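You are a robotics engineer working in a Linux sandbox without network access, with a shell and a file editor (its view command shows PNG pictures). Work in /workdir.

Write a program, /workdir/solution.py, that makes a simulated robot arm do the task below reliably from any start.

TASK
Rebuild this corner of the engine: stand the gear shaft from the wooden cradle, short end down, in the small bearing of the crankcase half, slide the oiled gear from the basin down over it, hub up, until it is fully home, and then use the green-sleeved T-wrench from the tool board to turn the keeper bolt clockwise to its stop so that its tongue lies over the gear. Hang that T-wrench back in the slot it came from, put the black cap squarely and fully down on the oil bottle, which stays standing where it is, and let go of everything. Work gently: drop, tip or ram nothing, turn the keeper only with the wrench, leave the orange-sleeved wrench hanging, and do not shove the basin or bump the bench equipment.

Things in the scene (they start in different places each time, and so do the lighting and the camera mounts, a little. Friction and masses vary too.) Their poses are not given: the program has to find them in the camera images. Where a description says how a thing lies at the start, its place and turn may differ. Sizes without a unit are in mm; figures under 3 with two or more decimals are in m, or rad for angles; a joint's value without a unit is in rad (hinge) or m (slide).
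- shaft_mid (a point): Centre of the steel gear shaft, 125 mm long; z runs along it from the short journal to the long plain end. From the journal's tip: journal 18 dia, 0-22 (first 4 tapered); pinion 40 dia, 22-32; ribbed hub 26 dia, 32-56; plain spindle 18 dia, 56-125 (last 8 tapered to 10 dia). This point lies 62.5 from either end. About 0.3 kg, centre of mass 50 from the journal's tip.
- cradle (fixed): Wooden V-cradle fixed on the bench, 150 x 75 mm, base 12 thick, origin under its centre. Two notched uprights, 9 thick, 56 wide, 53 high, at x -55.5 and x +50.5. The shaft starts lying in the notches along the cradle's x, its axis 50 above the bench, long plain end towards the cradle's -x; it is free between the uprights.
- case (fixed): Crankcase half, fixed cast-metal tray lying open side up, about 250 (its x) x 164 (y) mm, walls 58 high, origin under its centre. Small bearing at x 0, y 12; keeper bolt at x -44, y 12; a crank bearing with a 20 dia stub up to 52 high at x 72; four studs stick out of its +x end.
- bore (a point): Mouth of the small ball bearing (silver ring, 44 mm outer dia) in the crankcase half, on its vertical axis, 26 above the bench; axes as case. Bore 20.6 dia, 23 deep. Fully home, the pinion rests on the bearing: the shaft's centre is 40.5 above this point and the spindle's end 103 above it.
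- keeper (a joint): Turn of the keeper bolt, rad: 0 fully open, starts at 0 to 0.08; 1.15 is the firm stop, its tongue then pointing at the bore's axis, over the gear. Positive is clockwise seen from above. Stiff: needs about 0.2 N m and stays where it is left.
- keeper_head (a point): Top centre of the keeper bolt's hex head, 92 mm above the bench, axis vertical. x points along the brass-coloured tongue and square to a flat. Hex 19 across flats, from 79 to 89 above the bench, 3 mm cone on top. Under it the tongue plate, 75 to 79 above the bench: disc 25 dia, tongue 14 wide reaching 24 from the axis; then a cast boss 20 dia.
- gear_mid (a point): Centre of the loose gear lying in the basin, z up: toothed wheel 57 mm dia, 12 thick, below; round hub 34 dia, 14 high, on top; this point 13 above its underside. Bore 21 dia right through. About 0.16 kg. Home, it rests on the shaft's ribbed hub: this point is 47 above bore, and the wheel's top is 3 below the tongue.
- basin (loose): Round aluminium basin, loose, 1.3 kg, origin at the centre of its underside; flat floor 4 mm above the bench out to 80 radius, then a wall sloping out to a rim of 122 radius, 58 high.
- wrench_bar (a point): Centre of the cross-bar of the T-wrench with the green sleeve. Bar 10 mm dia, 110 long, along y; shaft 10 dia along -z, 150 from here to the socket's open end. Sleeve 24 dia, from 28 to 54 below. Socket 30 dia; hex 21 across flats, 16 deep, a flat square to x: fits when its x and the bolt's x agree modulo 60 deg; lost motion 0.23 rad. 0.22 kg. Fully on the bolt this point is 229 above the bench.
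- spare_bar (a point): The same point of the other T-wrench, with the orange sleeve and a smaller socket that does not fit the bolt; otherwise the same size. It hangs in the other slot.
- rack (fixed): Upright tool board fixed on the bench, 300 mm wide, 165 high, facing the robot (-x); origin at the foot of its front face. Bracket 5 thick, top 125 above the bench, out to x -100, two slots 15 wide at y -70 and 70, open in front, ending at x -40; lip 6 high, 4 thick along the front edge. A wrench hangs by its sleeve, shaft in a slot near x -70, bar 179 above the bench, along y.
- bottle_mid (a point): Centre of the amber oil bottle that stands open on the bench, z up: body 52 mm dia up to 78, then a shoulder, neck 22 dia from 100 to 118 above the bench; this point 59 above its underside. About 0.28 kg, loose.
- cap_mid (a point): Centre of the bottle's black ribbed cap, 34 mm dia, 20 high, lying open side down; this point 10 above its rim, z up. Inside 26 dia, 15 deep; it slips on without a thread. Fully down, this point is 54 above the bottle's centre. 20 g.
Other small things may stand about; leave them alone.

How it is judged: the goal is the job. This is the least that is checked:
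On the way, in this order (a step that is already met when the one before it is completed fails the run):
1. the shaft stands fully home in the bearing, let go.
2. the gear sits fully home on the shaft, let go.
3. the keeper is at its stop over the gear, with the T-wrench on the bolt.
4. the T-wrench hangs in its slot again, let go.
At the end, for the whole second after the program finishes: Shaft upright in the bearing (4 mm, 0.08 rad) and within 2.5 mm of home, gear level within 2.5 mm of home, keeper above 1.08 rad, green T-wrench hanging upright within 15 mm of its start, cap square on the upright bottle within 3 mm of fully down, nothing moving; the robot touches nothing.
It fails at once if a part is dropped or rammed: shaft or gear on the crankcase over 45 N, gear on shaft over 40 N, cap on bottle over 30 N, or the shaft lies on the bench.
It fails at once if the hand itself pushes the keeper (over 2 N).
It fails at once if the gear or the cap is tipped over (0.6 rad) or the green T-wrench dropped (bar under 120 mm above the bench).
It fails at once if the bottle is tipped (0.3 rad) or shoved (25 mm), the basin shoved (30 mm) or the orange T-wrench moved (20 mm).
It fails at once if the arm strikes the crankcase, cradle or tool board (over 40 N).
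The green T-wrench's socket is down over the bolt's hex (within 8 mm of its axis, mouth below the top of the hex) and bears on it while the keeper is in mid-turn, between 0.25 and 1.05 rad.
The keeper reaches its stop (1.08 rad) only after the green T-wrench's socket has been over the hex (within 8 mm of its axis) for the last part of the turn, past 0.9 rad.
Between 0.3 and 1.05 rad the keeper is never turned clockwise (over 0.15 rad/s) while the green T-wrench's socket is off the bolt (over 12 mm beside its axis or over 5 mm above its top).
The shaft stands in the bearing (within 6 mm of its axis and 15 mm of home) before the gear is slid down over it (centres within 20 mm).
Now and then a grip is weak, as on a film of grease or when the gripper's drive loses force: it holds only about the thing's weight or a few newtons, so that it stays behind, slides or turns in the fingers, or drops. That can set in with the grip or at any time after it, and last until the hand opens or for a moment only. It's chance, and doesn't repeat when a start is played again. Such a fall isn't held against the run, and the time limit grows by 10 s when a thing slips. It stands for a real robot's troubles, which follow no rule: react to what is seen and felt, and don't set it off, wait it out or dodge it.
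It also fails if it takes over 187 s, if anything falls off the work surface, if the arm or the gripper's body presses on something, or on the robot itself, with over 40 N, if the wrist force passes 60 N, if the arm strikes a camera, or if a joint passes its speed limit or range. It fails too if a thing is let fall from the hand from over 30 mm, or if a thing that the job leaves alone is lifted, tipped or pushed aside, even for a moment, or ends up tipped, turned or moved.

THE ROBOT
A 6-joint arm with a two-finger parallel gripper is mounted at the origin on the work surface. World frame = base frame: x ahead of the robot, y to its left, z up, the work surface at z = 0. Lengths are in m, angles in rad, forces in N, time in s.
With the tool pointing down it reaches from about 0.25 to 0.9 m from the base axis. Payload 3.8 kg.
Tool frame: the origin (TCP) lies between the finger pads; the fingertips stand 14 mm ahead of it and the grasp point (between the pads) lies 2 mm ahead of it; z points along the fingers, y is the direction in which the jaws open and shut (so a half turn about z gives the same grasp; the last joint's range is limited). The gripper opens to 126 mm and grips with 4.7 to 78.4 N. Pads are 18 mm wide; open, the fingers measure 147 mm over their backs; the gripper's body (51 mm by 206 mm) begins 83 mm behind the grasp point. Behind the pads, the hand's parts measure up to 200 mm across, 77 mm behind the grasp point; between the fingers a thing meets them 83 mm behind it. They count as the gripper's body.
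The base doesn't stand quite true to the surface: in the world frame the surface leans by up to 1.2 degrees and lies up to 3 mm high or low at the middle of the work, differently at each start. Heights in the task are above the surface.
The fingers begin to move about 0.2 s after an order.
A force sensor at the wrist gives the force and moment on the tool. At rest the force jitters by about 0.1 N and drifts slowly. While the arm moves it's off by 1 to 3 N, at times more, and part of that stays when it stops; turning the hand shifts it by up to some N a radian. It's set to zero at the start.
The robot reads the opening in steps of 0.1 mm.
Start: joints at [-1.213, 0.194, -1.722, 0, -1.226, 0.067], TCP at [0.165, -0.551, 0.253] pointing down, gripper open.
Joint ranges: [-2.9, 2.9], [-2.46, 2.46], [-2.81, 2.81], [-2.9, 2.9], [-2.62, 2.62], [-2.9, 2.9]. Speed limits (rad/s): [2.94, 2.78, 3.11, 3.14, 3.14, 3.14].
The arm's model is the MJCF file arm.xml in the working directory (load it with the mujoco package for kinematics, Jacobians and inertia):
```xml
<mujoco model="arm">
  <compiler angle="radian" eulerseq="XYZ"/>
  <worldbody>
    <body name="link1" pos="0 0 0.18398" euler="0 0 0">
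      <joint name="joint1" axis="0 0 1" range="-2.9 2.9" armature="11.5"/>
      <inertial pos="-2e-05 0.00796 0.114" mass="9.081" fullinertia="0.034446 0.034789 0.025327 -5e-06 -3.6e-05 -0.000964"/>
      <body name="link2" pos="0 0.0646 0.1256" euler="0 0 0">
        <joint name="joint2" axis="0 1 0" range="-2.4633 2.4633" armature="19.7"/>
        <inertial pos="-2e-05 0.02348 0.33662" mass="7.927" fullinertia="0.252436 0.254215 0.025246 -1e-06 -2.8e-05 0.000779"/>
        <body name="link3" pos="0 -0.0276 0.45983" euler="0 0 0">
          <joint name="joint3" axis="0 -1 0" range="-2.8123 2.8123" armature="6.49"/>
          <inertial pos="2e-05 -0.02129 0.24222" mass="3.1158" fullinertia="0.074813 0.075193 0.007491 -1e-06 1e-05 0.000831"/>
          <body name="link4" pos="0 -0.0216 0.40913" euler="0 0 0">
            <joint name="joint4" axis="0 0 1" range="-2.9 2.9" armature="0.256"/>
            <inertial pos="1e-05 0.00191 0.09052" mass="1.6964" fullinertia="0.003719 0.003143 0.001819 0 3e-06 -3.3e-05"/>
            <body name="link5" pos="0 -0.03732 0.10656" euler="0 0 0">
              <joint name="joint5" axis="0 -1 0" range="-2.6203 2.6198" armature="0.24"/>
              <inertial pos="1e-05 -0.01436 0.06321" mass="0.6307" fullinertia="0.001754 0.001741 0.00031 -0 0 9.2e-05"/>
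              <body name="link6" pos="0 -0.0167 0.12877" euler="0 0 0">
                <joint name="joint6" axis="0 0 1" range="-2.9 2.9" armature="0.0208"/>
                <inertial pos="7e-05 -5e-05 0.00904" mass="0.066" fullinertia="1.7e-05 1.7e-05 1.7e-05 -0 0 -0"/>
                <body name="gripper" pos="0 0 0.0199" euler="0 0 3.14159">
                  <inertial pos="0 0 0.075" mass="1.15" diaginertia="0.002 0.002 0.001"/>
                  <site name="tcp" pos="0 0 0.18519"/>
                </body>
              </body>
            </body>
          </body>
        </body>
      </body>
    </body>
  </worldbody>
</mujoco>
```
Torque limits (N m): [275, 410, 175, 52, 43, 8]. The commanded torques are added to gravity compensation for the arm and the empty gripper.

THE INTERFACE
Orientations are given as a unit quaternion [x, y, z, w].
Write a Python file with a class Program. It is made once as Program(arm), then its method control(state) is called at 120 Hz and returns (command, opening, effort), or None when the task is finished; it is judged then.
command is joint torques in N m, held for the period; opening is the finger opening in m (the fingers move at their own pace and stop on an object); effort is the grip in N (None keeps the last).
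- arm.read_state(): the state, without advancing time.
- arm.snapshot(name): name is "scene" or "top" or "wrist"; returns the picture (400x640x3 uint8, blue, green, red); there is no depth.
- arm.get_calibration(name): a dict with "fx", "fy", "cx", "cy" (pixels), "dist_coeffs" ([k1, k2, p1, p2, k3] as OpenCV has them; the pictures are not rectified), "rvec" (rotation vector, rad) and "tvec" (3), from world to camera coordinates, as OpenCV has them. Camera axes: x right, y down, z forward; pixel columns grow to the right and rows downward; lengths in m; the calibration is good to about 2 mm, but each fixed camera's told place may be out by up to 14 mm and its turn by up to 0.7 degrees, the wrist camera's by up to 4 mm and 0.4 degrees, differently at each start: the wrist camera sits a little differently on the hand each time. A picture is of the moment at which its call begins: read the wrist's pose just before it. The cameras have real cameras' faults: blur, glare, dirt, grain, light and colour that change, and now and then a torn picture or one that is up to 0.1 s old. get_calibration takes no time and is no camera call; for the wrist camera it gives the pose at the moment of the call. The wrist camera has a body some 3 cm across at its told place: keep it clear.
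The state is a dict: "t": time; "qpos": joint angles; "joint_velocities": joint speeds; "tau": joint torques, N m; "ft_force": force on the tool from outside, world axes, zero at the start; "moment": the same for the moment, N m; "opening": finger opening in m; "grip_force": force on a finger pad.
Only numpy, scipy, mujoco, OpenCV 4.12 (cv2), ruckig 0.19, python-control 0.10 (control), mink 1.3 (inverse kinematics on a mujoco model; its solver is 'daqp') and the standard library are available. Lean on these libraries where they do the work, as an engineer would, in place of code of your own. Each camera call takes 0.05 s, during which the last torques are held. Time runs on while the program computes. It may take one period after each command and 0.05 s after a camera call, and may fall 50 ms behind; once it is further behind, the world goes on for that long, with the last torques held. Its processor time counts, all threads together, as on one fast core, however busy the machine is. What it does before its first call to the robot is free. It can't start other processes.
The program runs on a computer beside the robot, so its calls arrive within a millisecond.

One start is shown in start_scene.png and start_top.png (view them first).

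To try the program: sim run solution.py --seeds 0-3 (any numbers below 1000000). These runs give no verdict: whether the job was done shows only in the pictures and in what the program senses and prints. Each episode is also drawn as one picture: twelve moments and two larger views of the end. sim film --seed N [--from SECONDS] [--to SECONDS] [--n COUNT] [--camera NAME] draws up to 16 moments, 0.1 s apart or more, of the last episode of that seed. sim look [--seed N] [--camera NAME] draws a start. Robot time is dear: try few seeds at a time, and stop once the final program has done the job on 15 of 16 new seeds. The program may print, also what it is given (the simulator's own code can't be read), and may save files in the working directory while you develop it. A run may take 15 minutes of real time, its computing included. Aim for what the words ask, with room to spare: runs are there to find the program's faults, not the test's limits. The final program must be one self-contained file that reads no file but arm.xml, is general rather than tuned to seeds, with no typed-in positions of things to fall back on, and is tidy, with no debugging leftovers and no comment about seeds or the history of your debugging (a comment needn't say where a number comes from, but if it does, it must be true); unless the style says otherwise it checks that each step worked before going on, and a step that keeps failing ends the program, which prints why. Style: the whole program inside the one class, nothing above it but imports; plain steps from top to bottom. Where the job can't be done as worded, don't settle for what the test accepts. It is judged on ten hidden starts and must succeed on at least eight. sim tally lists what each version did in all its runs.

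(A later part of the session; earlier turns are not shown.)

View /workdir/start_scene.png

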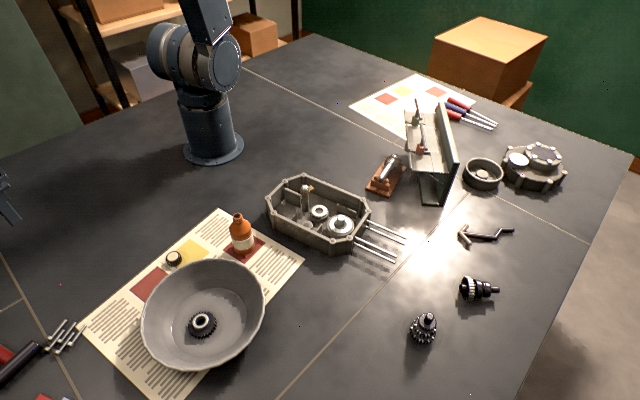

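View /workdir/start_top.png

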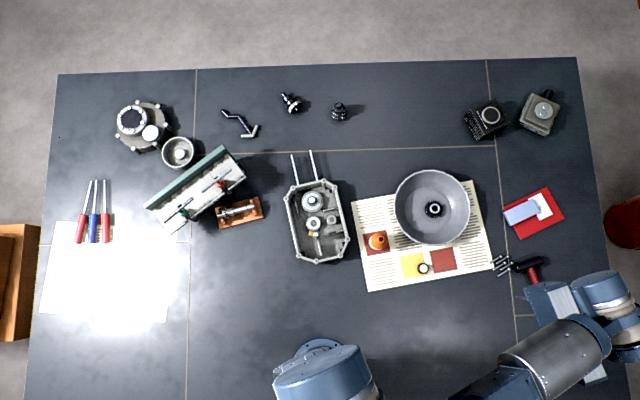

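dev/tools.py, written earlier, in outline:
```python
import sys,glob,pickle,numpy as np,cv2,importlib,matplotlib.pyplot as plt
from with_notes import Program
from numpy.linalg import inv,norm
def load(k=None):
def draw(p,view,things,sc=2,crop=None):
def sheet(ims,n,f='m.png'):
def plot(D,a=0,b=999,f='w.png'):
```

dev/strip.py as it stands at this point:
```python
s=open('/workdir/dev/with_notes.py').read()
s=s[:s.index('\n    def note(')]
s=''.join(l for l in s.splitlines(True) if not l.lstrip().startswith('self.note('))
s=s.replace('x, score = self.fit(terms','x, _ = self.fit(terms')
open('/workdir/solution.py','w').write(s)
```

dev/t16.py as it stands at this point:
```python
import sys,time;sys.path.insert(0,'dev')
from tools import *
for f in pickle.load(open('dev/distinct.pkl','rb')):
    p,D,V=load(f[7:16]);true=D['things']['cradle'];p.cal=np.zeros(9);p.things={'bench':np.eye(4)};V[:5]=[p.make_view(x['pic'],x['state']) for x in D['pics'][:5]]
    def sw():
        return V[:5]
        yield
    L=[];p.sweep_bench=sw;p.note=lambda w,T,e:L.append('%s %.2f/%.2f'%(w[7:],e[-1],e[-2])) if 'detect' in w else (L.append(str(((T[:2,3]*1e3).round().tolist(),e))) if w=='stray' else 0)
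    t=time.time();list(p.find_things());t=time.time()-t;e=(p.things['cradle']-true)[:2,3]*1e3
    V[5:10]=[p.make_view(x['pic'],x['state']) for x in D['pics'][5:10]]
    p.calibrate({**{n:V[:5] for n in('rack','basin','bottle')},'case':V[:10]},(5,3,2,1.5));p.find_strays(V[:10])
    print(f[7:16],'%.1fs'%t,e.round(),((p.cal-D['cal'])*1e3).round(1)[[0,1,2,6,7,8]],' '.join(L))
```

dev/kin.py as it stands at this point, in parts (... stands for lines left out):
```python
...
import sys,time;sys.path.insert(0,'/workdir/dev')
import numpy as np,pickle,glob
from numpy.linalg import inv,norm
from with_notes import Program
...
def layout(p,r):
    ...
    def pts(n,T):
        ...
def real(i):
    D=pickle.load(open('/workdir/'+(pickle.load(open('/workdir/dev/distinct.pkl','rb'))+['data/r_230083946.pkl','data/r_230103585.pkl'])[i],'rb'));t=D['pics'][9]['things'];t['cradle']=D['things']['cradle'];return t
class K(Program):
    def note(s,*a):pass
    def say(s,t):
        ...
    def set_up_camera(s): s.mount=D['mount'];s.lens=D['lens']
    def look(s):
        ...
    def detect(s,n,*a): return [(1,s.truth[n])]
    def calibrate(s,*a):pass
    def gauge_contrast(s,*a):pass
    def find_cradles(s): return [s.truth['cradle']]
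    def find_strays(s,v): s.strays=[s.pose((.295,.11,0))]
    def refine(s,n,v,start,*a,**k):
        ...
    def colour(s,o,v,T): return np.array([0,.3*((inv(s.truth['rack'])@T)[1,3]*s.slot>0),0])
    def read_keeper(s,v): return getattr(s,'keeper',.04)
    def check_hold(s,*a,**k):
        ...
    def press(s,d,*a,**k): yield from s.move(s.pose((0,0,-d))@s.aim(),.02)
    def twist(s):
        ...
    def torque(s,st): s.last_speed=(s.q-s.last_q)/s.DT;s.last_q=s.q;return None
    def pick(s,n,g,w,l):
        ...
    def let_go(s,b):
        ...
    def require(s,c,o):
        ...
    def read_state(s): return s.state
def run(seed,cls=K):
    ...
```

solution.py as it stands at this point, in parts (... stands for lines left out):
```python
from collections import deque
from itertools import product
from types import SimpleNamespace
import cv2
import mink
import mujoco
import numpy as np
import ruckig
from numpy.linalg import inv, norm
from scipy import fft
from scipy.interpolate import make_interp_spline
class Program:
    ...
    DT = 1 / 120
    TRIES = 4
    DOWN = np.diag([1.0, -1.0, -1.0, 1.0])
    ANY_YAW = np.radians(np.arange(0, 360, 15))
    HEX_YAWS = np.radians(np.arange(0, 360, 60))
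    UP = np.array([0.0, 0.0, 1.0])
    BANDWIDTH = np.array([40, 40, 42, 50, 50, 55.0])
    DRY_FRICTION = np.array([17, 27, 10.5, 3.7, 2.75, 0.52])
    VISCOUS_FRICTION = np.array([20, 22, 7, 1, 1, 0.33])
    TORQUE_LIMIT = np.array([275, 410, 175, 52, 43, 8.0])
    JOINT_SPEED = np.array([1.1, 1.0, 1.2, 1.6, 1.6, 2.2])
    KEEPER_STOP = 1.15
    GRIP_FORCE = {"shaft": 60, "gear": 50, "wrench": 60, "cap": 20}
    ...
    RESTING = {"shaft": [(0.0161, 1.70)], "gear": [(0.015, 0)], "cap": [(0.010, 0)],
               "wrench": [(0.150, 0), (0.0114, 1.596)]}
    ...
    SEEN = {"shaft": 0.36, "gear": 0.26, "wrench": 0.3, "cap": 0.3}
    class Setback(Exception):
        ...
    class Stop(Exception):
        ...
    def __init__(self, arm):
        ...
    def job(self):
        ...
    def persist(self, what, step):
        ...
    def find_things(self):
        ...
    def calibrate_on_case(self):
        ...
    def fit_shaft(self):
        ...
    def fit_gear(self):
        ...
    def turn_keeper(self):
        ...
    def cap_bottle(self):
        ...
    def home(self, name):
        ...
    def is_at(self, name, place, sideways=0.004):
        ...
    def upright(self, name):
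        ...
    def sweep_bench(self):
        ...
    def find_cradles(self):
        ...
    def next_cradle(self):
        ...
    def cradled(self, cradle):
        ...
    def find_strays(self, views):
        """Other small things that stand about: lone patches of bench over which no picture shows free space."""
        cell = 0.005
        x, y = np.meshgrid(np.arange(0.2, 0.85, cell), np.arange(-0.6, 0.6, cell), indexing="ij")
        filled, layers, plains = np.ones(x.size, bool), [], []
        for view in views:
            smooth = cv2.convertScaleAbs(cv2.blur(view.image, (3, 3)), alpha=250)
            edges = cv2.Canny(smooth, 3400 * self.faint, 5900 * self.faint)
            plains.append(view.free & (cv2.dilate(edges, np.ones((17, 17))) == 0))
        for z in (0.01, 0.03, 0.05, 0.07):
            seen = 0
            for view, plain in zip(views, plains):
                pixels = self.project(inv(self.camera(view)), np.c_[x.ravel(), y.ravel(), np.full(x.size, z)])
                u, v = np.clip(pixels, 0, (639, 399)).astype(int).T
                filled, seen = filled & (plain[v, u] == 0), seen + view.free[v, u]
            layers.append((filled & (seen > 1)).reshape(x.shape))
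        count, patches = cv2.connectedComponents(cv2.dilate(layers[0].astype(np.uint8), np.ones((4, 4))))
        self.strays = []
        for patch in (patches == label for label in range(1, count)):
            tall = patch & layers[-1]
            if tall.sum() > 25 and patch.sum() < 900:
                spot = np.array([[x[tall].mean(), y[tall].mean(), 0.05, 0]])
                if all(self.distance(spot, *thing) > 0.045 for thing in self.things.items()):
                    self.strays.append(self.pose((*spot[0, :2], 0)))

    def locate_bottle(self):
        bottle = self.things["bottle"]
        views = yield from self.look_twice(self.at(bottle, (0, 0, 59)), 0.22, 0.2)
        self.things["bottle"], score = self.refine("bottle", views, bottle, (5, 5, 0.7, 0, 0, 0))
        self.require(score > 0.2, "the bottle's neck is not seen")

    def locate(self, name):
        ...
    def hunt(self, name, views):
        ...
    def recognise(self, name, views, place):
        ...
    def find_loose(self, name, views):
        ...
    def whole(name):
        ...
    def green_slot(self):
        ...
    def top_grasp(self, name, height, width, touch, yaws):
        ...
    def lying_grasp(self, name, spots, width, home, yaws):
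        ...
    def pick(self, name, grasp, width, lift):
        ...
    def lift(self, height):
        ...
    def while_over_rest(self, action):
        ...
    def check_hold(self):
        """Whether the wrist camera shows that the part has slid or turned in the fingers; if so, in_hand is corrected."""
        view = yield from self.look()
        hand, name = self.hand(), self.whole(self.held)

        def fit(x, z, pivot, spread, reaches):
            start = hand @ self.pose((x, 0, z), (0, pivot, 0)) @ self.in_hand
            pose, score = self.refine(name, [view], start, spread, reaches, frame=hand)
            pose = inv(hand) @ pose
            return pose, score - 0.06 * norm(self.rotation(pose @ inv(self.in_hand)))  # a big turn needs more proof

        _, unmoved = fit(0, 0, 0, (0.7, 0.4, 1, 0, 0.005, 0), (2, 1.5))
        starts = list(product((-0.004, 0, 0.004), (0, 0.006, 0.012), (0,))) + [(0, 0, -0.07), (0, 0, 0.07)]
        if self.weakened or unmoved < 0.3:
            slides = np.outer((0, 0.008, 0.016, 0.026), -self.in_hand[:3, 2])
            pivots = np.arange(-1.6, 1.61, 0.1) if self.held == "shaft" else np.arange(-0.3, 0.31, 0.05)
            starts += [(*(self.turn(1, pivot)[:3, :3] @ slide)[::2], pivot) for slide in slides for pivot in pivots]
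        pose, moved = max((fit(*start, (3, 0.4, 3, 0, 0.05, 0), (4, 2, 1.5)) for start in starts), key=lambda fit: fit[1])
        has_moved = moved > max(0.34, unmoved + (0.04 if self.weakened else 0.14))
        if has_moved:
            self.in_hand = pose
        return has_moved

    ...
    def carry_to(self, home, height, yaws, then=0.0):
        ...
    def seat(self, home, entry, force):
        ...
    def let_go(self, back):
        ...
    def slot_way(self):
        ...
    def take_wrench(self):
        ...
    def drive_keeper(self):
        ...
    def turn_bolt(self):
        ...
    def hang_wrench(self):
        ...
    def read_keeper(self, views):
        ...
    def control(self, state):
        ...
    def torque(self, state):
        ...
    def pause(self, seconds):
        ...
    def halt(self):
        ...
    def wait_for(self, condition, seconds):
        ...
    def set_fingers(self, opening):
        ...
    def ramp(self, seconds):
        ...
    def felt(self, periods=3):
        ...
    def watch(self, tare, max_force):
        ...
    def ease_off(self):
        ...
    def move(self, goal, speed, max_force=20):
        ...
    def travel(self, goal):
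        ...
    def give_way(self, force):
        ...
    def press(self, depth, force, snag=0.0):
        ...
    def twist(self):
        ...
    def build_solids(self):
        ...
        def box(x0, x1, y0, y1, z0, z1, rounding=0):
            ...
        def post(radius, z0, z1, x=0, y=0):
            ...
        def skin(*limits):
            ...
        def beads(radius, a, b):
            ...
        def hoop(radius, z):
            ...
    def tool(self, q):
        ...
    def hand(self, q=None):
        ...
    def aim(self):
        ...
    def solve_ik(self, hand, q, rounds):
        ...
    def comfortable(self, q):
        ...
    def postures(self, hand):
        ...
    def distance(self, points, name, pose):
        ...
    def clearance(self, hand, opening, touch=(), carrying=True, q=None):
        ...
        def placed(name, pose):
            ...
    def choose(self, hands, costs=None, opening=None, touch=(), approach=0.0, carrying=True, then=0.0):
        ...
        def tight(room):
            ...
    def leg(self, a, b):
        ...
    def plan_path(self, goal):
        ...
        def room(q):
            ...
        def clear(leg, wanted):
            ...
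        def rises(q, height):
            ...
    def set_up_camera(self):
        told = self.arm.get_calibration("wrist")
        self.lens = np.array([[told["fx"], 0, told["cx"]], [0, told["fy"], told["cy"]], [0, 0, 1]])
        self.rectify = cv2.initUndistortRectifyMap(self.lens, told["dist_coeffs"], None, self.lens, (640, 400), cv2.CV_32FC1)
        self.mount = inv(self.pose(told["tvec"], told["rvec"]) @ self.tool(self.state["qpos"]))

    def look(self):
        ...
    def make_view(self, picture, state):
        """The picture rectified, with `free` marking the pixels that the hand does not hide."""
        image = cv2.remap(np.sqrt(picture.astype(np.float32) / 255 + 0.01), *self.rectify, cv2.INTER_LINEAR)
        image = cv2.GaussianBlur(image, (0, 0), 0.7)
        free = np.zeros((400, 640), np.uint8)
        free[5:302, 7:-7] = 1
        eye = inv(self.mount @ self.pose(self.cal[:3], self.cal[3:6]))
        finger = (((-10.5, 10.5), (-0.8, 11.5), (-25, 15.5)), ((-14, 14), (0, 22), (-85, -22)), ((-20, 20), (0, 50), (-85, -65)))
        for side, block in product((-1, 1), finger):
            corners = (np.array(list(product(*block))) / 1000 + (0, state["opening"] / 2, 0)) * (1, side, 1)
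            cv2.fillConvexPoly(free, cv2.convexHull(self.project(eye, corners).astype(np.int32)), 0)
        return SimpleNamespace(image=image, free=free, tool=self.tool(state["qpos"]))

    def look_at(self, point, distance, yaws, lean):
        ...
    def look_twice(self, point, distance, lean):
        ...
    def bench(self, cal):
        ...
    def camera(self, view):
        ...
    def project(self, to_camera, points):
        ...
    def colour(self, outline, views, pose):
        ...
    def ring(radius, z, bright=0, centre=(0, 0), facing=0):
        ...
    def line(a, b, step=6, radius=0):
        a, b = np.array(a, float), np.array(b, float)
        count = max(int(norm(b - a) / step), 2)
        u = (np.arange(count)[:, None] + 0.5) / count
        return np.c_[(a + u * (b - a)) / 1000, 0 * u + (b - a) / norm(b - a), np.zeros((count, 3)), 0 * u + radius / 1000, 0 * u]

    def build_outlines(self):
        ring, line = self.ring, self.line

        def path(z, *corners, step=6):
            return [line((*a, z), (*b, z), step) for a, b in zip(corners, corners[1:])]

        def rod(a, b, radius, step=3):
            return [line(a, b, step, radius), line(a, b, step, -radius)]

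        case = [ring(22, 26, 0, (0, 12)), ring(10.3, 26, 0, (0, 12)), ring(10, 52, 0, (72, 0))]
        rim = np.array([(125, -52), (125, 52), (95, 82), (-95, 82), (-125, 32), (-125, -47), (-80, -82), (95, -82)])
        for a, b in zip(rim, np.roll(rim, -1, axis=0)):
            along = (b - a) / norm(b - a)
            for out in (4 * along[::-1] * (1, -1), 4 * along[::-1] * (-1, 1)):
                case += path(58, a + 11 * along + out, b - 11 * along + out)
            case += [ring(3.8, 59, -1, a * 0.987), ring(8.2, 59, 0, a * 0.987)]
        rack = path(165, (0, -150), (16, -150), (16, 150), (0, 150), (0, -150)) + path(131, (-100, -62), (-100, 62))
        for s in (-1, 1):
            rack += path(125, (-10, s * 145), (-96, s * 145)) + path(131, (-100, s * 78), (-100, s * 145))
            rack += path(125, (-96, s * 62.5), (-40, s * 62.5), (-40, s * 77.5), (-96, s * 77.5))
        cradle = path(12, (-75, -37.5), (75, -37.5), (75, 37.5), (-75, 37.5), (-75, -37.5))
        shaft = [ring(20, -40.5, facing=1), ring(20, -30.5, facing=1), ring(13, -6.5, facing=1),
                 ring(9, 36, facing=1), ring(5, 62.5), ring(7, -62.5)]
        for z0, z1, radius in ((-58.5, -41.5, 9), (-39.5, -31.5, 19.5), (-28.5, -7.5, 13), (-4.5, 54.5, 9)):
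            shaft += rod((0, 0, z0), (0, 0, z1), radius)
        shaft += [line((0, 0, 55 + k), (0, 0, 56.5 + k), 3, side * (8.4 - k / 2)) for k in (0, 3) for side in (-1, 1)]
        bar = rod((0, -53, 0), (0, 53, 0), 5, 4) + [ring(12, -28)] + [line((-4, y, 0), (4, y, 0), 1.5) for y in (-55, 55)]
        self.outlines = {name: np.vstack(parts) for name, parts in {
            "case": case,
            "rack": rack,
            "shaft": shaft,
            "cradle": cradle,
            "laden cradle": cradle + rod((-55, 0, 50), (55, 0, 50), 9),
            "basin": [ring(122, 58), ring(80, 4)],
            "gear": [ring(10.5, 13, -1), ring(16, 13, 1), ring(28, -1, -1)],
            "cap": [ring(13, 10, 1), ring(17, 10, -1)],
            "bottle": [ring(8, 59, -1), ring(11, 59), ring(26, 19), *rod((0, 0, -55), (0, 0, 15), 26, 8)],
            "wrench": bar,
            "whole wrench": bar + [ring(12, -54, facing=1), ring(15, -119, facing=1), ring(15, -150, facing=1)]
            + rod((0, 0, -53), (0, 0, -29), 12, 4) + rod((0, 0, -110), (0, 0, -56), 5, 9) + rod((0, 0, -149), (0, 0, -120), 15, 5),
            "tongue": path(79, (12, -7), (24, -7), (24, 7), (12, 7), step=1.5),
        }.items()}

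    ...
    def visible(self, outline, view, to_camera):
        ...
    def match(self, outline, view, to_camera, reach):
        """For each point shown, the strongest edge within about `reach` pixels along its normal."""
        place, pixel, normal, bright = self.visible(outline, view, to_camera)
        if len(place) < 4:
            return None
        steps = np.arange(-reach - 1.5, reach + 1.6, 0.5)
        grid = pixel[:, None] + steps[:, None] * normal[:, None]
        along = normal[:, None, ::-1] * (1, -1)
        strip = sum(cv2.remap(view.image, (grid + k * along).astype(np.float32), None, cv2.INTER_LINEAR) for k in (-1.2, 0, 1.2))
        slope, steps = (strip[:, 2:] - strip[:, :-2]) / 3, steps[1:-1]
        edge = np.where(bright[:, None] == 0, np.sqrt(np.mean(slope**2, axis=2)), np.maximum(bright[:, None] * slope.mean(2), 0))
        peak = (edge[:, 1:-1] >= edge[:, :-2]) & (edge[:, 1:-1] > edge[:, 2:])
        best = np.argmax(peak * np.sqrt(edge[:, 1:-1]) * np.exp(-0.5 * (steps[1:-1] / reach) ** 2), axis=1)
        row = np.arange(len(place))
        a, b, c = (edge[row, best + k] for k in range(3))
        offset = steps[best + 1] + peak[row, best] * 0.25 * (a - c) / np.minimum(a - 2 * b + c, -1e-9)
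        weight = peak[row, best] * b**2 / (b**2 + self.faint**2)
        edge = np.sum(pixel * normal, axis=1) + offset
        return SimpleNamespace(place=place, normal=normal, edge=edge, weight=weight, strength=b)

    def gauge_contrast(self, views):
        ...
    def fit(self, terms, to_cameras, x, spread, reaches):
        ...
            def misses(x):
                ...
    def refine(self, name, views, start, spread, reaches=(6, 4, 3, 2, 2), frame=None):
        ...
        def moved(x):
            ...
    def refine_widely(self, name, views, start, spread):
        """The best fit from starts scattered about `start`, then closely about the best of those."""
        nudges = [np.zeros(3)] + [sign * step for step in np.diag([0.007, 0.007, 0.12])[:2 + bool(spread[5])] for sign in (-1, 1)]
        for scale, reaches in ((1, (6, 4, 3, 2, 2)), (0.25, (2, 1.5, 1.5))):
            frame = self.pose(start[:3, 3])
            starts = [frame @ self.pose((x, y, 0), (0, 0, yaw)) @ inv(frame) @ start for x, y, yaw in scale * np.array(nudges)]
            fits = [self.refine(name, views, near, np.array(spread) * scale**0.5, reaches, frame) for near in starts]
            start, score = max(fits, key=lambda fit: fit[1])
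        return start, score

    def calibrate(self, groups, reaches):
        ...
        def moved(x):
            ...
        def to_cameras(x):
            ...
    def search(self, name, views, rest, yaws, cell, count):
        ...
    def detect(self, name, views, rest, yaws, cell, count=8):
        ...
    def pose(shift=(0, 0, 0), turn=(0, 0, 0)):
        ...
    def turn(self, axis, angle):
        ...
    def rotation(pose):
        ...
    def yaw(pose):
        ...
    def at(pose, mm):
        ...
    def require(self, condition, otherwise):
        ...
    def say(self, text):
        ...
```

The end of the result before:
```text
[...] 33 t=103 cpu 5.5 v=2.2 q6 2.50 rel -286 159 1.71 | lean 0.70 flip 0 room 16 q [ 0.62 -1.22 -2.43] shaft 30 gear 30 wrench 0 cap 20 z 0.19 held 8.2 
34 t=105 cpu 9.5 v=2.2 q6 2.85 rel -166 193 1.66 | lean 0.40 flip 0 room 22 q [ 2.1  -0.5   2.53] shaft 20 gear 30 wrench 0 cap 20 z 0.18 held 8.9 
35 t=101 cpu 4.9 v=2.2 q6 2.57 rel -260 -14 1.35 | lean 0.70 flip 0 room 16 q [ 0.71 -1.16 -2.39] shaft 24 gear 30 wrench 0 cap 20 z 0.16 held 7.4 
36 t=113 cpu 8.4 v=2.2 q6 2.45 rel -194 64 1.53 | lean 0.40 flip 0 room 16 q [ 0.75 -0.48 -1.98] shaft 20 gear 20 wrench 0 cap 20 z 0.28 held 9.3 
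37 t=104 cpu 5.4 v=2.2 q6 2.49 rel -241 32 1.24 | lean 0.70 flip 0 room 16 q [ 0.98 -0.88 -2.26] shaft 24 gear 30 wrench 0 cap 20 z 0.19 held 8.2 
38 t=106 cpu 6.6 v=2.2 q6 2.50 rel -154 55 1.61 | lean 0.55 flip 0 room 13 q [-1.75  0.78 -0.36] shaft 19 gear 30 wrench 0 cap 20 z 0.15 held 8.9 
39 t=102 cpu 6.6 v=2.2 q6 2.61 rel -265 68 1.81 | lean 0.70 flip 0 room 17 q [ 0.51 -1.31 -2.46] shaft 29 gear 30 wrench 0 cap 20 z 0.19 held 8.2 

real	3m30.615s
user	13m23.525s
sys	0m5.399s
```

```bash
cd /workdir && export OMP_NUM_THREADS=1 OPENBLAS_NUM_THREADS=1; python - <<'E'
s=open('dev/with_notes.py').read()
def rep(a,b):
    global s
    assert s.count(a)==1,(s.count(a),a); s=s.replace(a,b)
rep("if tall.sum() > 25 and patch.sum() < 900:","if tall.sum() > max(25, 0.17 * patch.sum()) and patch.sum() < 900 and not patch[0].any():")
open('dev/with_notes.py','w').write(s)
import pickle
L=pickle.load(open('dev/distinct.pkl','rb'))
E
cat > dev/t18.py <<'E'
import sys,time;sys.path.insert(0,'dev')
from tools import *
for f in pickle.load(open('dev/distinct.pkl','rb'))+['data/r_230083946.pkl','data/r_230103585.pkl']:
    p,D,V=load(f[7:16]);p.gauge_contrast(V[:5]);p.things={k:v for k,v in D['pics'][10]['things'].items() if k not in('wrench',)};L=[];p.note=lambda w,T,e:L.append(((T[:2,3]*1e3).round().tolist(),e))
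    p.find_strays(V[:10]);print(f[7:16],L)
import kin
for S in ([],[(.408,.485)],[(.202,-.105),(.202,.222)]):
    class K2(kin.K):
        def find_strays(s,v): s.strays=[s.pose((*x,0)) for x in S]
    print(S,kin.run(-23,K2))
E
python dev/t18.py
```

```text
223761276 []
225911557 [([300.0, 106.0], (146, 431))]
226868740 [([298.0, 109.0], (134, 321))]
224856455 [([301.0, 103.0], (159, 392))]
225914974 [([298.0, 108.0], (175, 422))]
224991449 [([300.0, 106.0], (156, 500))]
227372035 [([302.0, 105.0], (125, 380))]
227542618 [([298.0, 105.0], (133, 365))]
226899642 []
228153623 [([299.0, 108.0], (121, 460))]
227513220 [([298.0, 107.0], (142, 398))]
228014206 [([298.0, 106.0], (143, 394))]
228116991 [([301.0, 103.0], (146, 415))]
228141177 []
228527265 [([476.0, 571.0], (35, 96))]
228675031 []
228708436 [([301.0, 107.0], (129, 399))]
228709236 [([301.0, 107.0], (160, 448))]
228711095 [([303.0, 104.0], (161, 471))]
228715952 [([299.0, 105.0], (136, 372))]
228724596 []
228735371 []
230083946 []
230103585 []
[] -23 t=103 cpu 5.2 v=2.2 q6 2.59 rel -260 108 2.30 | lean 0.55 flip 0 room 19 q [ 0.59 -1.09 -2.48] shaft 4 gear 30 wrench 0 cap 20 z 0.16 held 7.8 
[(0.408, 0.485)] -23 t=103 cpu 5.8 v=2.2 q6 2.59 rel -260 108 2.30 | lean 0.55 flip 0 room 19 q [ 0.59 -1.09 -2.48] shaft 4 gear 30 wrench 0 cap 20 z 0.16 held 7.8 
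[(0.202, -0.105), (0.202, 0.222)] -23 t=103 cpu 5.4 v=2.2 q6 2.59 rel -260 108 2.30 | lean 0.55 flip 0 room 19 q [ 0.59 -1.09 -2.48] shaft 4 gear 30 wrench 0 cap 20 z 0.16 held 7.8
```

```bash
cd /workdir && export OMP_NUM_THREADS=1 OPENBLAS_NUM_THREADS=1; cat > dev/t19.py <<'E'
import sys,time;sys.path.insert(0,'dev')
from tools import *
p,D,V=load('230083946');x=[x for x in D['pics'] if x['held']=='shaft'][0];p.things=x['things'];p.held='shaft';p.in_hand=x['in_hand'];p.q=x['state']['qpos'];p.grip_width=.017
for k,v in p.things.items():print(k,v[:3,3],p.yaw(v))
home=p.home('shaft');print(p.q)
for yaw in p.ANY_YAW:
    h=home@p.turn(2,yaw)@inv(p.in_hand);r=p.clearance(h,.033,(),False)
    if r>0:print('%.2f'%yaw,h[:3,2],'%.1f'%(r*1e3),[(q.round(2),round(p.clearance(h,.033,(),False,q)*1e3,1)) for q in p.postures(h)])
p,D,V=load('228724596');p.gauge_contrast(V[:5]);print(p.faint)
src=open('dev/with_notes.py').read()
import textwrap,with_notes
f=textwrap.dedent(src[src.index('    def find_strays'):src.index('    def locate_bottle')])+'\n    return layers\n';exec(f)
Ls=find_strays(p,V[:10]);cv2.imwrite('w.png',np.hstack([cv2.resize((Ls[0]*100+Ls[-1]*155).astype(np.uint8)[::-1,::-1],None,fx=4,fy=4,interpolation=0)[...,None].repeat(3,2),cv2.resize(draw(p,V[2],[],1),(1040,520))]))
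E
python dev/t19.py
```

View /workdir/w.png

```text
bench [0. 0. 0.] 0.0
case [0.473 0.08  0.   ] -0.0892671454469286
rack [0.665 0.273 0.   ] 0.18331104547489988
basin [ 0.623 -0.398  0.   ] 6.916043191430873e-05
gear [ 0.611 -0.378  0.017] -2.261567937548325e-05
bottle [ 0.322 -0.31   0.059] 2.56330501325588e-05
cap [ 0.367 -0.378  0.01 ] -5.7622549467710335e-06
cradle [0.392 0.332 0.   ] 2.487221243963002
shaft [0.393 0.331 0.05 ] 2.4864160324492453
wrench [0.584 0.329 0.179] 0.18331104547489988
[ 0.142  0.465 -2.011 -2.433  1.174  0.247]
1.57 [ 0.122 -0.755 -0.644] 2.3 [(array([ 0.72,  0.53, -2.01, -0.74, -1.25, -0.53]), 2.3), (array([ 0.58,  0.52, -1.87,  2.34,  1.3 ,  2.45]), 2.3)]
2.88 [ 0.761 -0.077 -0.644] 11.3 [(array([ 0.52,  0.05, -2.56,  1.13,  0.51,  2.51]), 11.3)]
4.19 [ 0.271  0.715 -0.644] 1.8 [(array([-0.36,  0.33, -2.19,  1.12, -1.03,  0.75]), 1.8), (array([-0.48,  0.33, -2.38, -2.  ,  1.  , -2.62]), 1.8)]
4.45 [ 0.077  0.761 -0.644] 5.0 [(array([-0.33,  0.43, -2.04,  0.95, -1.17,  0.72]), 5.0), (array([-0.46,  0.43, -2.21, -2.22,  1.13, -2.62]), 5.0)]
4.71 [-0.122  0.755 -0.644] 2.4 [(array([-0.27,  0.52, -1.9 ,  0.81, -1.31,  0.67]), 2.4), (array([-0.42,  0.52, -2.05, -2.39,  1.26, -2.64]), 2.4)]
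4.97 [-0.314  0.698 -0.644] 0.8 [(array([-0.21,  0.6 , -1.76,  0.68, -1.43,  0.61]), 0.8), (array([-0.35,  0.6 , -1.89, -2.54,  1.39, -2.69]), 0.8)]
5.24 [-0.484  0.593 -0.644] 5.7 [(array([-0.13,  0.68, -1.64,  0.56, -1.55,  0.53]), 5.7), (array([-0.27,  0.67, -1.75, -2.68,  1.5 , -2.76]), 5.7)]
0.0072795342653989795
```

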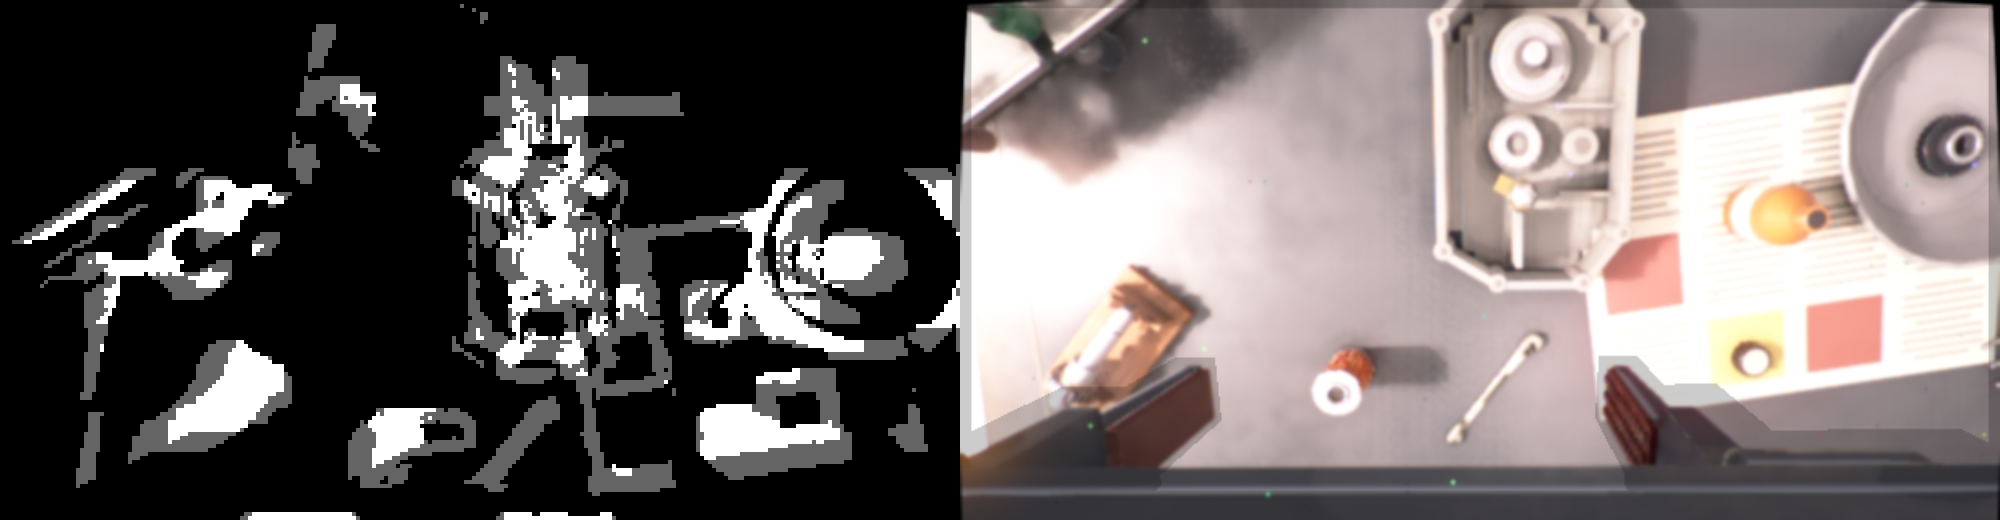

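```bash
cd /workdir && export OMP_NUM_THREADS=1 OPENBLAS_NUM_THREADS=1; sed -i 's/cv2.dilate(layers\[0\].astype(np.uint8), np.ones((4, 4)))/cv2.dilate(layers[1].astype(np.uint8), np.ones((4, 4)))/; s/if tall.sum() > max(25, 0.17 \* patch.sum()) and patch.sum() < 900/if tall.sum() > max(50, 0.25 * patch.sum()) and patch.sum() < 700/' dev/with_notes.py; sed -i '/^import kin/,$d' dev/t18.py; python dev/t18.py
```

```text
223761276 []
225911557 [([300.0, 106.0], (146, 355))]
226868740 [([298.0, 109.0], (134, 288))]
224856455 [([301.0, 103.0], (159, 352))]
225914974 [([298.0, 108.0], (175, 356))]
224991449 [([300.0, 106.0], (156, 386))]
227372035 [([302.0, 105.0], (125, 328))]
227542618 [([298.0, 105.0], (133, 307))]
226899642 []
228153623 [([299.0, 108.0], (121, 320))]
227513220 [([298.0, 107.0], (142, 338))]
228014206 [([298.0, 106.0], (143, 327))]
228116991 [([301.0, 103.0], (146, 360))]
228141177 []
228527265 []
228675031 []
228708436 [([301.0, 107.0], (129, 358))]
228709236 [([301.0, 107.0], (160, 371))]
228711095 [([303.0, 104.0], (161, 370))]
228715952 [([299.0, 105.0], (136, 332))]
228724596 [([307.0, 101.0], (149, 434))]
228735371 []
230083946 []
230103585 []
```

```bash
cd /workdir && python - <<'E'
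s=open('dev/with_notes.py').read()
def rep(a,b):
    global s
    assert s.count(a)==1,(s.count(a),a); s=s.replace(a,b)
rep('''        if not (self.recognise("wrench", [(yield from self.look())], self.hook) and self.is_at("wrench", self.hook, 0.006)):
''','''        view = yield from self.look()
        if not (self.recognise("wrench", [view], self.hook) and self.is_at("wrench", self.hook, 0.006)):
''')
rep('''        self.rectify = cv2.initUndistortRectifyMap(self.lens, told["dist_coeffs"], None, self.lens, (640, 400), cv2.CV_32FC1)
''','''        self.rectify = cv2.initUndistortRectifyMap(self.lens, told["dist_coeffs"], None, self.lens,
                                                   (640, 400), cv2.CV_32FC1)
''')
rep('''        finger = (((-10.5, 10.5), (-0.8, 11.5), (-25, 15.5)), ((-14, 14), (0, 22), (-85, -22)), ((-20, 20), (0, 50), (-85, -65)))
''','''        finger = (((-10.5, 10.5), (-0.8, 11.5), (-25, 15.5)),
                  ((-14, 14), (0, 22), (-85, -22)),
                  ((-20, 20), (0, 50), (-85, -65)))
''')
rep('''        return np.c_[(a + u * (b - a)) / 1000, 0 * u + (b - a) / norm(b - a), np.zeros((count, 3)), 0 * u + radius / 1000, 0 * u]
''','''        rest = np.r_[(b - a) / norm(b - a), 0, 0, 0, radius / 1000, 0]
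        return np.c_[(a + u * (b - a)) / 1000, np.tile(rest, (count, 1))]
''')
rep('''        self.outlines = {name''','''        whole_wrench = bar + [ring(12, -54, facing=1), ring(15, -119, facing=1), ring(15, -150, facing=1)]
        for z0, z1, radius, step in ((-53, -29, 12, 4), (-110, -56, 5, 9), (-149, -120, 15, 5)):
            whole_wrench += rod((0, 0, z0), (0, 0, z1), radius, step)
        self.outlines = {name''')
rep('''            "whole wrench": bar + [ring(12, -54, facing=1), ring(15, -119, facing=1), ring(15, -150, facing=1)]
            + rod((0, 0, -53), (0, 0, -29), 12, 4) + rod((0, 0, -110), (0, 0, -56), 5, 9) + rod((0, 0, -149), (0, 0, -120), 15, 5),
''','''            "whole wrench": whole_wrench,
''')
rep('''        strip = sum(cv2.remap(view.image, (grid + k * along).astype(np.float32), None, cv2.INTER_LINEAR) for k in (-1.2, 0, 1.2))
''','''        strip = sum(cv2.remap(view.image, (grid + k * along).astype(np.float32), None, cv2.INTER_LINEAR)
                    for k in (-1.2, 0, 1.2))
''')
rep('''        edge = np.where(bright[:, None] == 0, np.sqrt(np.mean(slope**2, axis=2)), np.maximum(bright[:, None] * slope.mean(2), 0))
''','''        either, signed = np.sqrt(np.mean(slope**2, axis=2)), np.maximum(bright[:, None] * slope.mean(2), 0)
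        edge = np.where(bright[:, None] == 0, either, signed)
''')
rep('''        edge = np.sum(pixel * normal, axis=1) + offset
        return SimpleNamespace(place=place, normal=normal, edge=edge, weight=weight, strength=b)
''','''        position = np.sum(pixel * normal, axis=1) + offset
        return SimpleNamespace(place=place, normal=normal, edge=position, weight=weight, strength=b)
''')
rep('''        nudges = [np.zeros(3)] + [sign * step for step in np.diag([0.007, 0.007, 0.12])[:2 + bool(spread[5])] for sign in (-1, 1)]
''','''        steps = np.diag([0.007, 0.007, 0.12])[:3 if spread[5] else 2]
        nudges = np.vstack([np.zeros(3), steps, -steps])
''')
rep("in scale * np.array(nudges)]","in scale * nudges]")
open('dev/with_notes.py','w').write(s)
E
cp solution.py dev/v26.py; python dev/strip.py; python -m pyflakes solution.py; python - <<'E'
import sys;sys.path[:0]=['.','dev']
import solution,v26,numpy as np
a,b=solution.Program(None),v26.Program(None);print(all(np.allclose(a.outlines[k],b.outlines[k]) for k in b.outlines))
E
(for r in 200-201 202-203 204-205 206-207; do sim run solution.py --seeds $r > final/$r.txt & done; wait); cat final/20[0-7]-*.txt | grep -v " s  \(find\|calib\|stand\|slide\|turn\|cap the\)\|printed"; sim tally | tail -1
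```

```text
True
seed 200: ran (120.57 s, 7.4 s of it while the program computed)
  peaks (forces smoothed over 0.04 s; joint_speed as a share of its limit): {'wrist_N': 5.69, 'joint_speed': 0.7}
     119.3 s  finished
seed 201: ran (132.42 s, 8.46 s of it while the program computed)
  peaks (forces smoothed over 0.04 s; joint_speed as a share of its limit): {'wrist_N': 6.48, 'joint_speed': 0.7}
      32.6 s  setback: the grip on the shaft is weak
     131.1 s  finished
seed 200 drawn, picture: /workdir/pics/film_70_200.png
seed 201 drawn, picture: /workdir/pics/film_70_201.png
2 run
seed 202: ran (119.0 s, 7.45 s of it while the program computed)
  peaks (forces smoothed over 0.04 s; joint_speed as a share of its limit): {'wrist_N': 6.38, 'joint_speed': 0.7}
     117.7 s  finished
seed 203: ran (130.91 s, 7.3 s of it while the program computed)
  peaks (forces smoothed over 0.04 s; joint_speed as a share of its limit): {'wrist_N': 6.17, 'joint_speed': 0.7}
      32.5 s  setback: the grip on the shaft is weak
     129.6 s  finished
seed 202 drawn, picture: /workdir/pics/film_73_202.png
seed 203 drawn, picture: /workdir/pics/film_73_203.png
2 run
seed 204: ran (133.22 s, 7.27 s of it while the program computed)
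  peaks (forces smoothed over 0.04 s; joint_speed as a share of its limit): {'wrist_N': 10.49, 'joint_speed': 0.7}
     103.1 s  setback: the hand has run into something
     112.0 s  setback: the hand has run into something
     122.0 s  setback: the hand has run into something
     131.6 s  setback: the hand has run into something
     131.9 s  giving up: could not cap the bottle: the hand has run into something
seed 205: ran (131.13 s, 6.74 s of it while the program computed)
  peaks (forces smoothed over 0.04 s; joint_speed as a share of its limit): {'wrist_N': 6.41, 'joint_speed': 0.7}
     110.4 s  setback: the grip on the cap is weak
     129.8 s  finished
seed 204 drawn, picture: /workdir/pics/film_72_204.png
seed 205 drawn, picture: /workdir/pics/film_72_205.png
2 run
seed 206: ran (152.12 s, 9.67 s of it while the program computed)
  peaks (forces smoothed over 0.04 s; joint_speed as a share of its limit): {'wrist_N': 6.44, 'joint_speed': 0.7}
      33.8 s  setback: the shaft has moved in the fingers
     130.2 s  setback: the grip on the cap is weak
     150.8 s  finished
seed 207: ran (61.68 s, 8.84 s of it while the program computed)
  peaks (forces smoothed over 0.04 s; joint_speed as a share of its limit): {'wrist_N': 22.76, 'joint_speed': 0.7}
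      29.1 s  setback: the hand has run into something
      39.2 s  setback: the hand has run into something
      49.5 s  setback: the hand has run into something
      60.1 s  setback: the hand has run into something
      60.4 s  giving up: could not stand the shaft in the bearing: the hand has run into something
seed 206 drawn, picture: /workdir/pics/film_75_206.png
seed 207 drawn, picture: /workdir/pics/film_75_207.png
2 run
version 28, solution.py as it stands: 8 runs, on seeds 200-207; peak wrist force 23 N, highest fall 0 mm, largest shift of a thing to be left alone 1 mm
```

```bash
cd /workdir && sim film --seed 204 --from 99 --to 104 --n 9 --camera scene; sim film --seed 204 --from 99 --to 104 --n 9 --camera wrist; sim film --seed 207 --from 24 --to 30 --n 9 --camera scene; sim film --seed 207 --from 24 --to 30 --n 9 --camera wrist; cp pics/film_72_204.png a.png; cp pics/film_75_207.png b.png
```

View /workdir/pics/film_72_204.png

View /workdir/pics/film_75_207.png

```text
picture: /workdir/pics/part_9_204.png
picture: /workdir/pics/part_10_204.png
picture: /workdir/pics/part_11_207.png
picture: /workdir/pics/part_12_207.png
```

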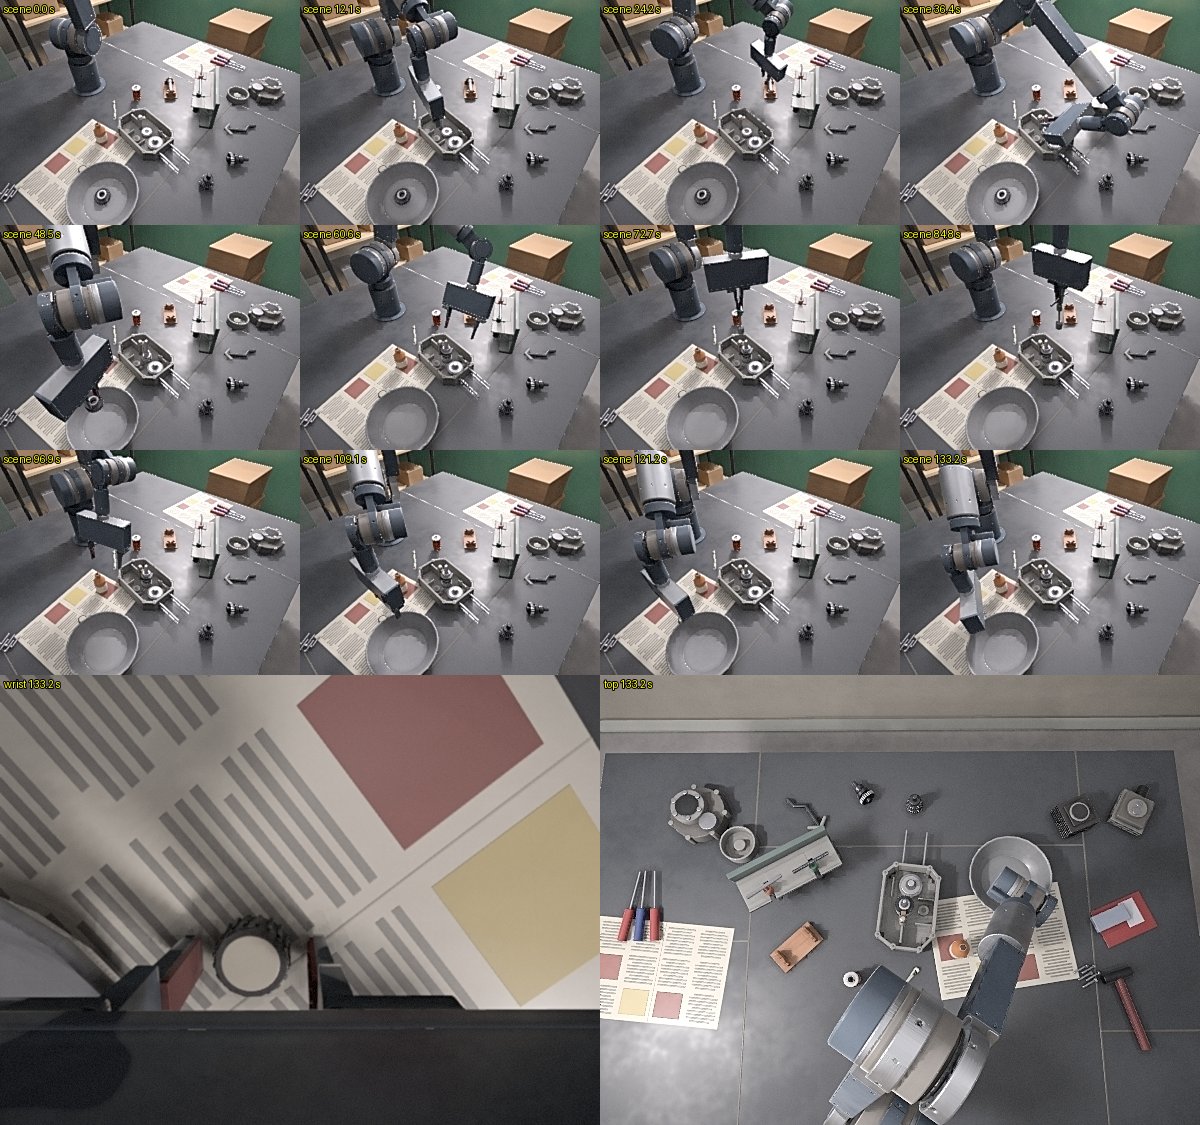

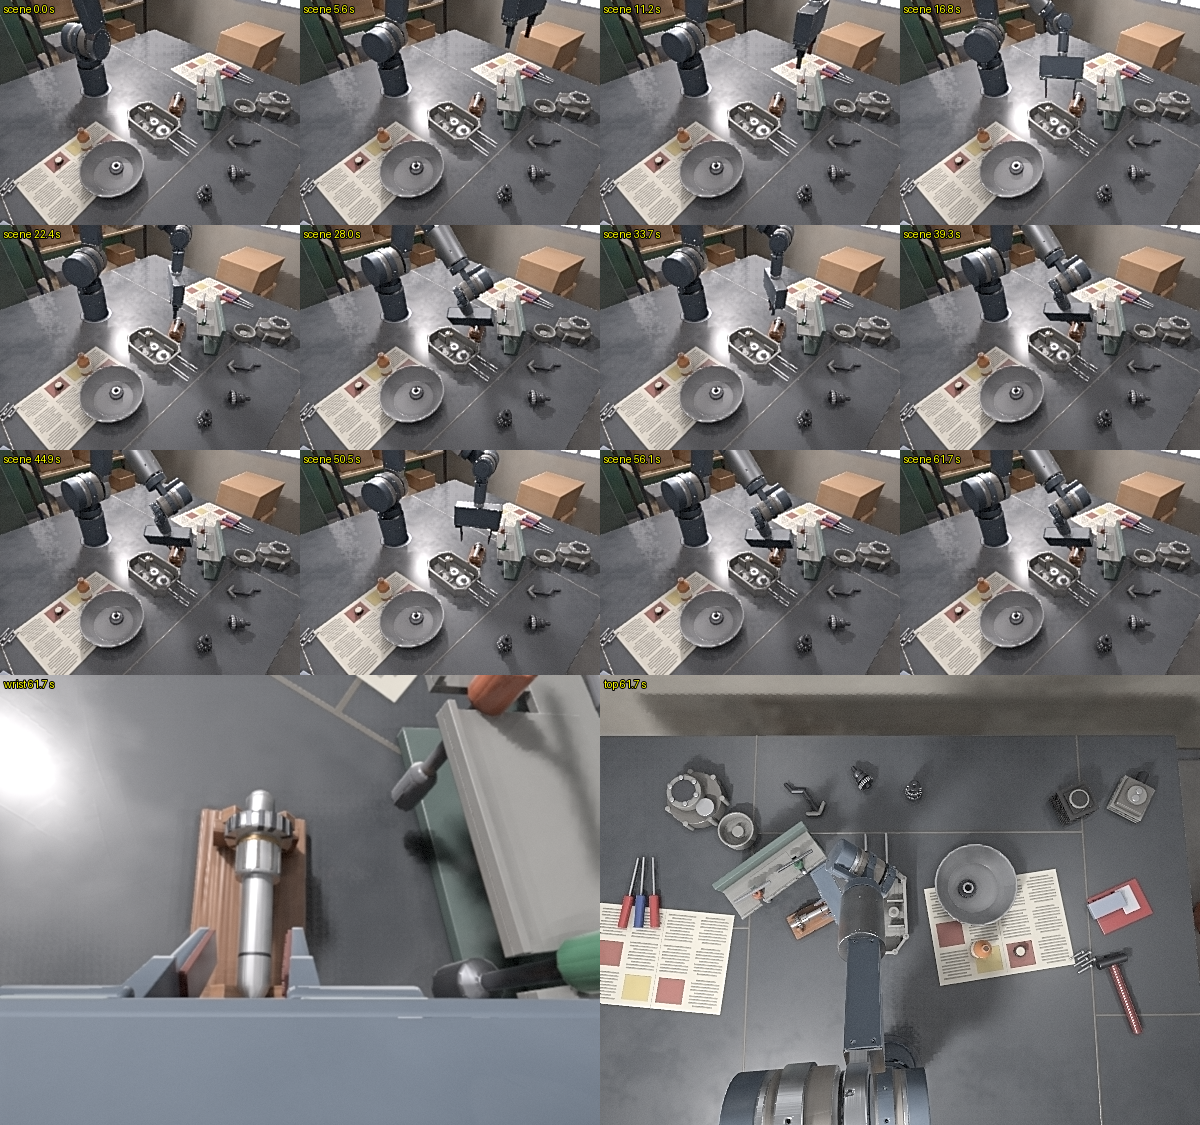

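```bash
cd /workdir && rm -f a.png b.png; sed 's/^    TRIES = 4/    TRIES = 1/' dev/with_notes.py > dev/dev_one.py; cat dev/tail.py >> dev/dev_one.py; echo "_INJECT=[]" >> dev/dev_one.py; sim run dev/dev_one.py --seeds 207 | tee dev/last_207.txt; rm dev/dev_one.py
```

View /workdir/pics/part_12_207.png

```text
seed 207: ran (30.85 s, 6.42 s of it while the program computed)
  peaks (forces smoothed over 0.04 s; joint_speed as a share of its limit): {'wrist_N': 26.7, 'joint_speed': 0.7}
  printed:
       0.0 s  find the things
       5.9 s      detect case [468.6  35.3   0. ] [0.0, 0.0, 0.031] (0.466 0.621 1.040)
       5.9 s      cal [0. 0. 0.] [0.0, 0.0, 0.0] ([-0.03 -0.2   0.84  0.69  2.15 -2.9   0.87 -1.16 13.  ] 0.742)
       5.9 s      detect rack [606.1 351.9   0. ] [0.0, 0.0, 0.644] (0.757 0.766 1.103)
       5.9 s      detect basin [ 548.  -260.4    0. ] [0.0, 0.0, 0.0] (0.519 0.545 1.014)
       5.9 s      cal [0. 0. 0.] [0.0, 0.0, 0.0] ([ 0.04 -0.15  0.82  2.26  1.35 -2.93  0.83  1.18 14.23] 0.688)
       5.9 s      detect gear [ 541.6 -240.8   17. ] [0.0, 0.0, -0.0] (0.598 0.620 1.341)
       5.9 s      detect bottle [ 354.3 -270.    59. ] [0.0, 0.0, 0.0] (0.288 0.313 1.160)
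       5.9 s      detect cap [ 347.1 -395.6   10. ] [0.0, 0.0, -0.0] (0.500 0.540 0.715)
       5.9 s      detect cradle [455.8 233.6   0. ] [0.0, 0.0, 2.066] (1.693 1.891 2.645)
       5.9 s  calibrate on the crankcase
      18.2 s      cal [0. 0. 0.] [0.0, 0.0, 0.0] ([-0.07  0.97 -0.67  0.66  0.14 -3.01  2.6   3.26 13.34] 0.520)
      18.2 s      keeper [ 0. -0.  0.] [0.0, 0.0, 0.963] (0.268 0.187)
      18.2 s      green [0. 0. 0.] [0.0, 0.0, 0.0] (0.044 -0.037)
      18.2 s  stand the shaft in the bearing
      21.1 s      shaft [-0.   1.5 -0.8] [0.004, -0.001, -0.0] 0.404
      26.5 s      grip [19.1  0.  12. ] [-2.649, -0.264, 1.48] (0.017 60.118)
      29.3 s  setback: the hand has run into something
      29.6 s  STOP could not stand the shaft in the bearing: the hand has run into something
    saved /workdir/data/r_231857425.pkl
seed 207 drawn, picture: /workdir/pics/film_76_207.png
1 run
```

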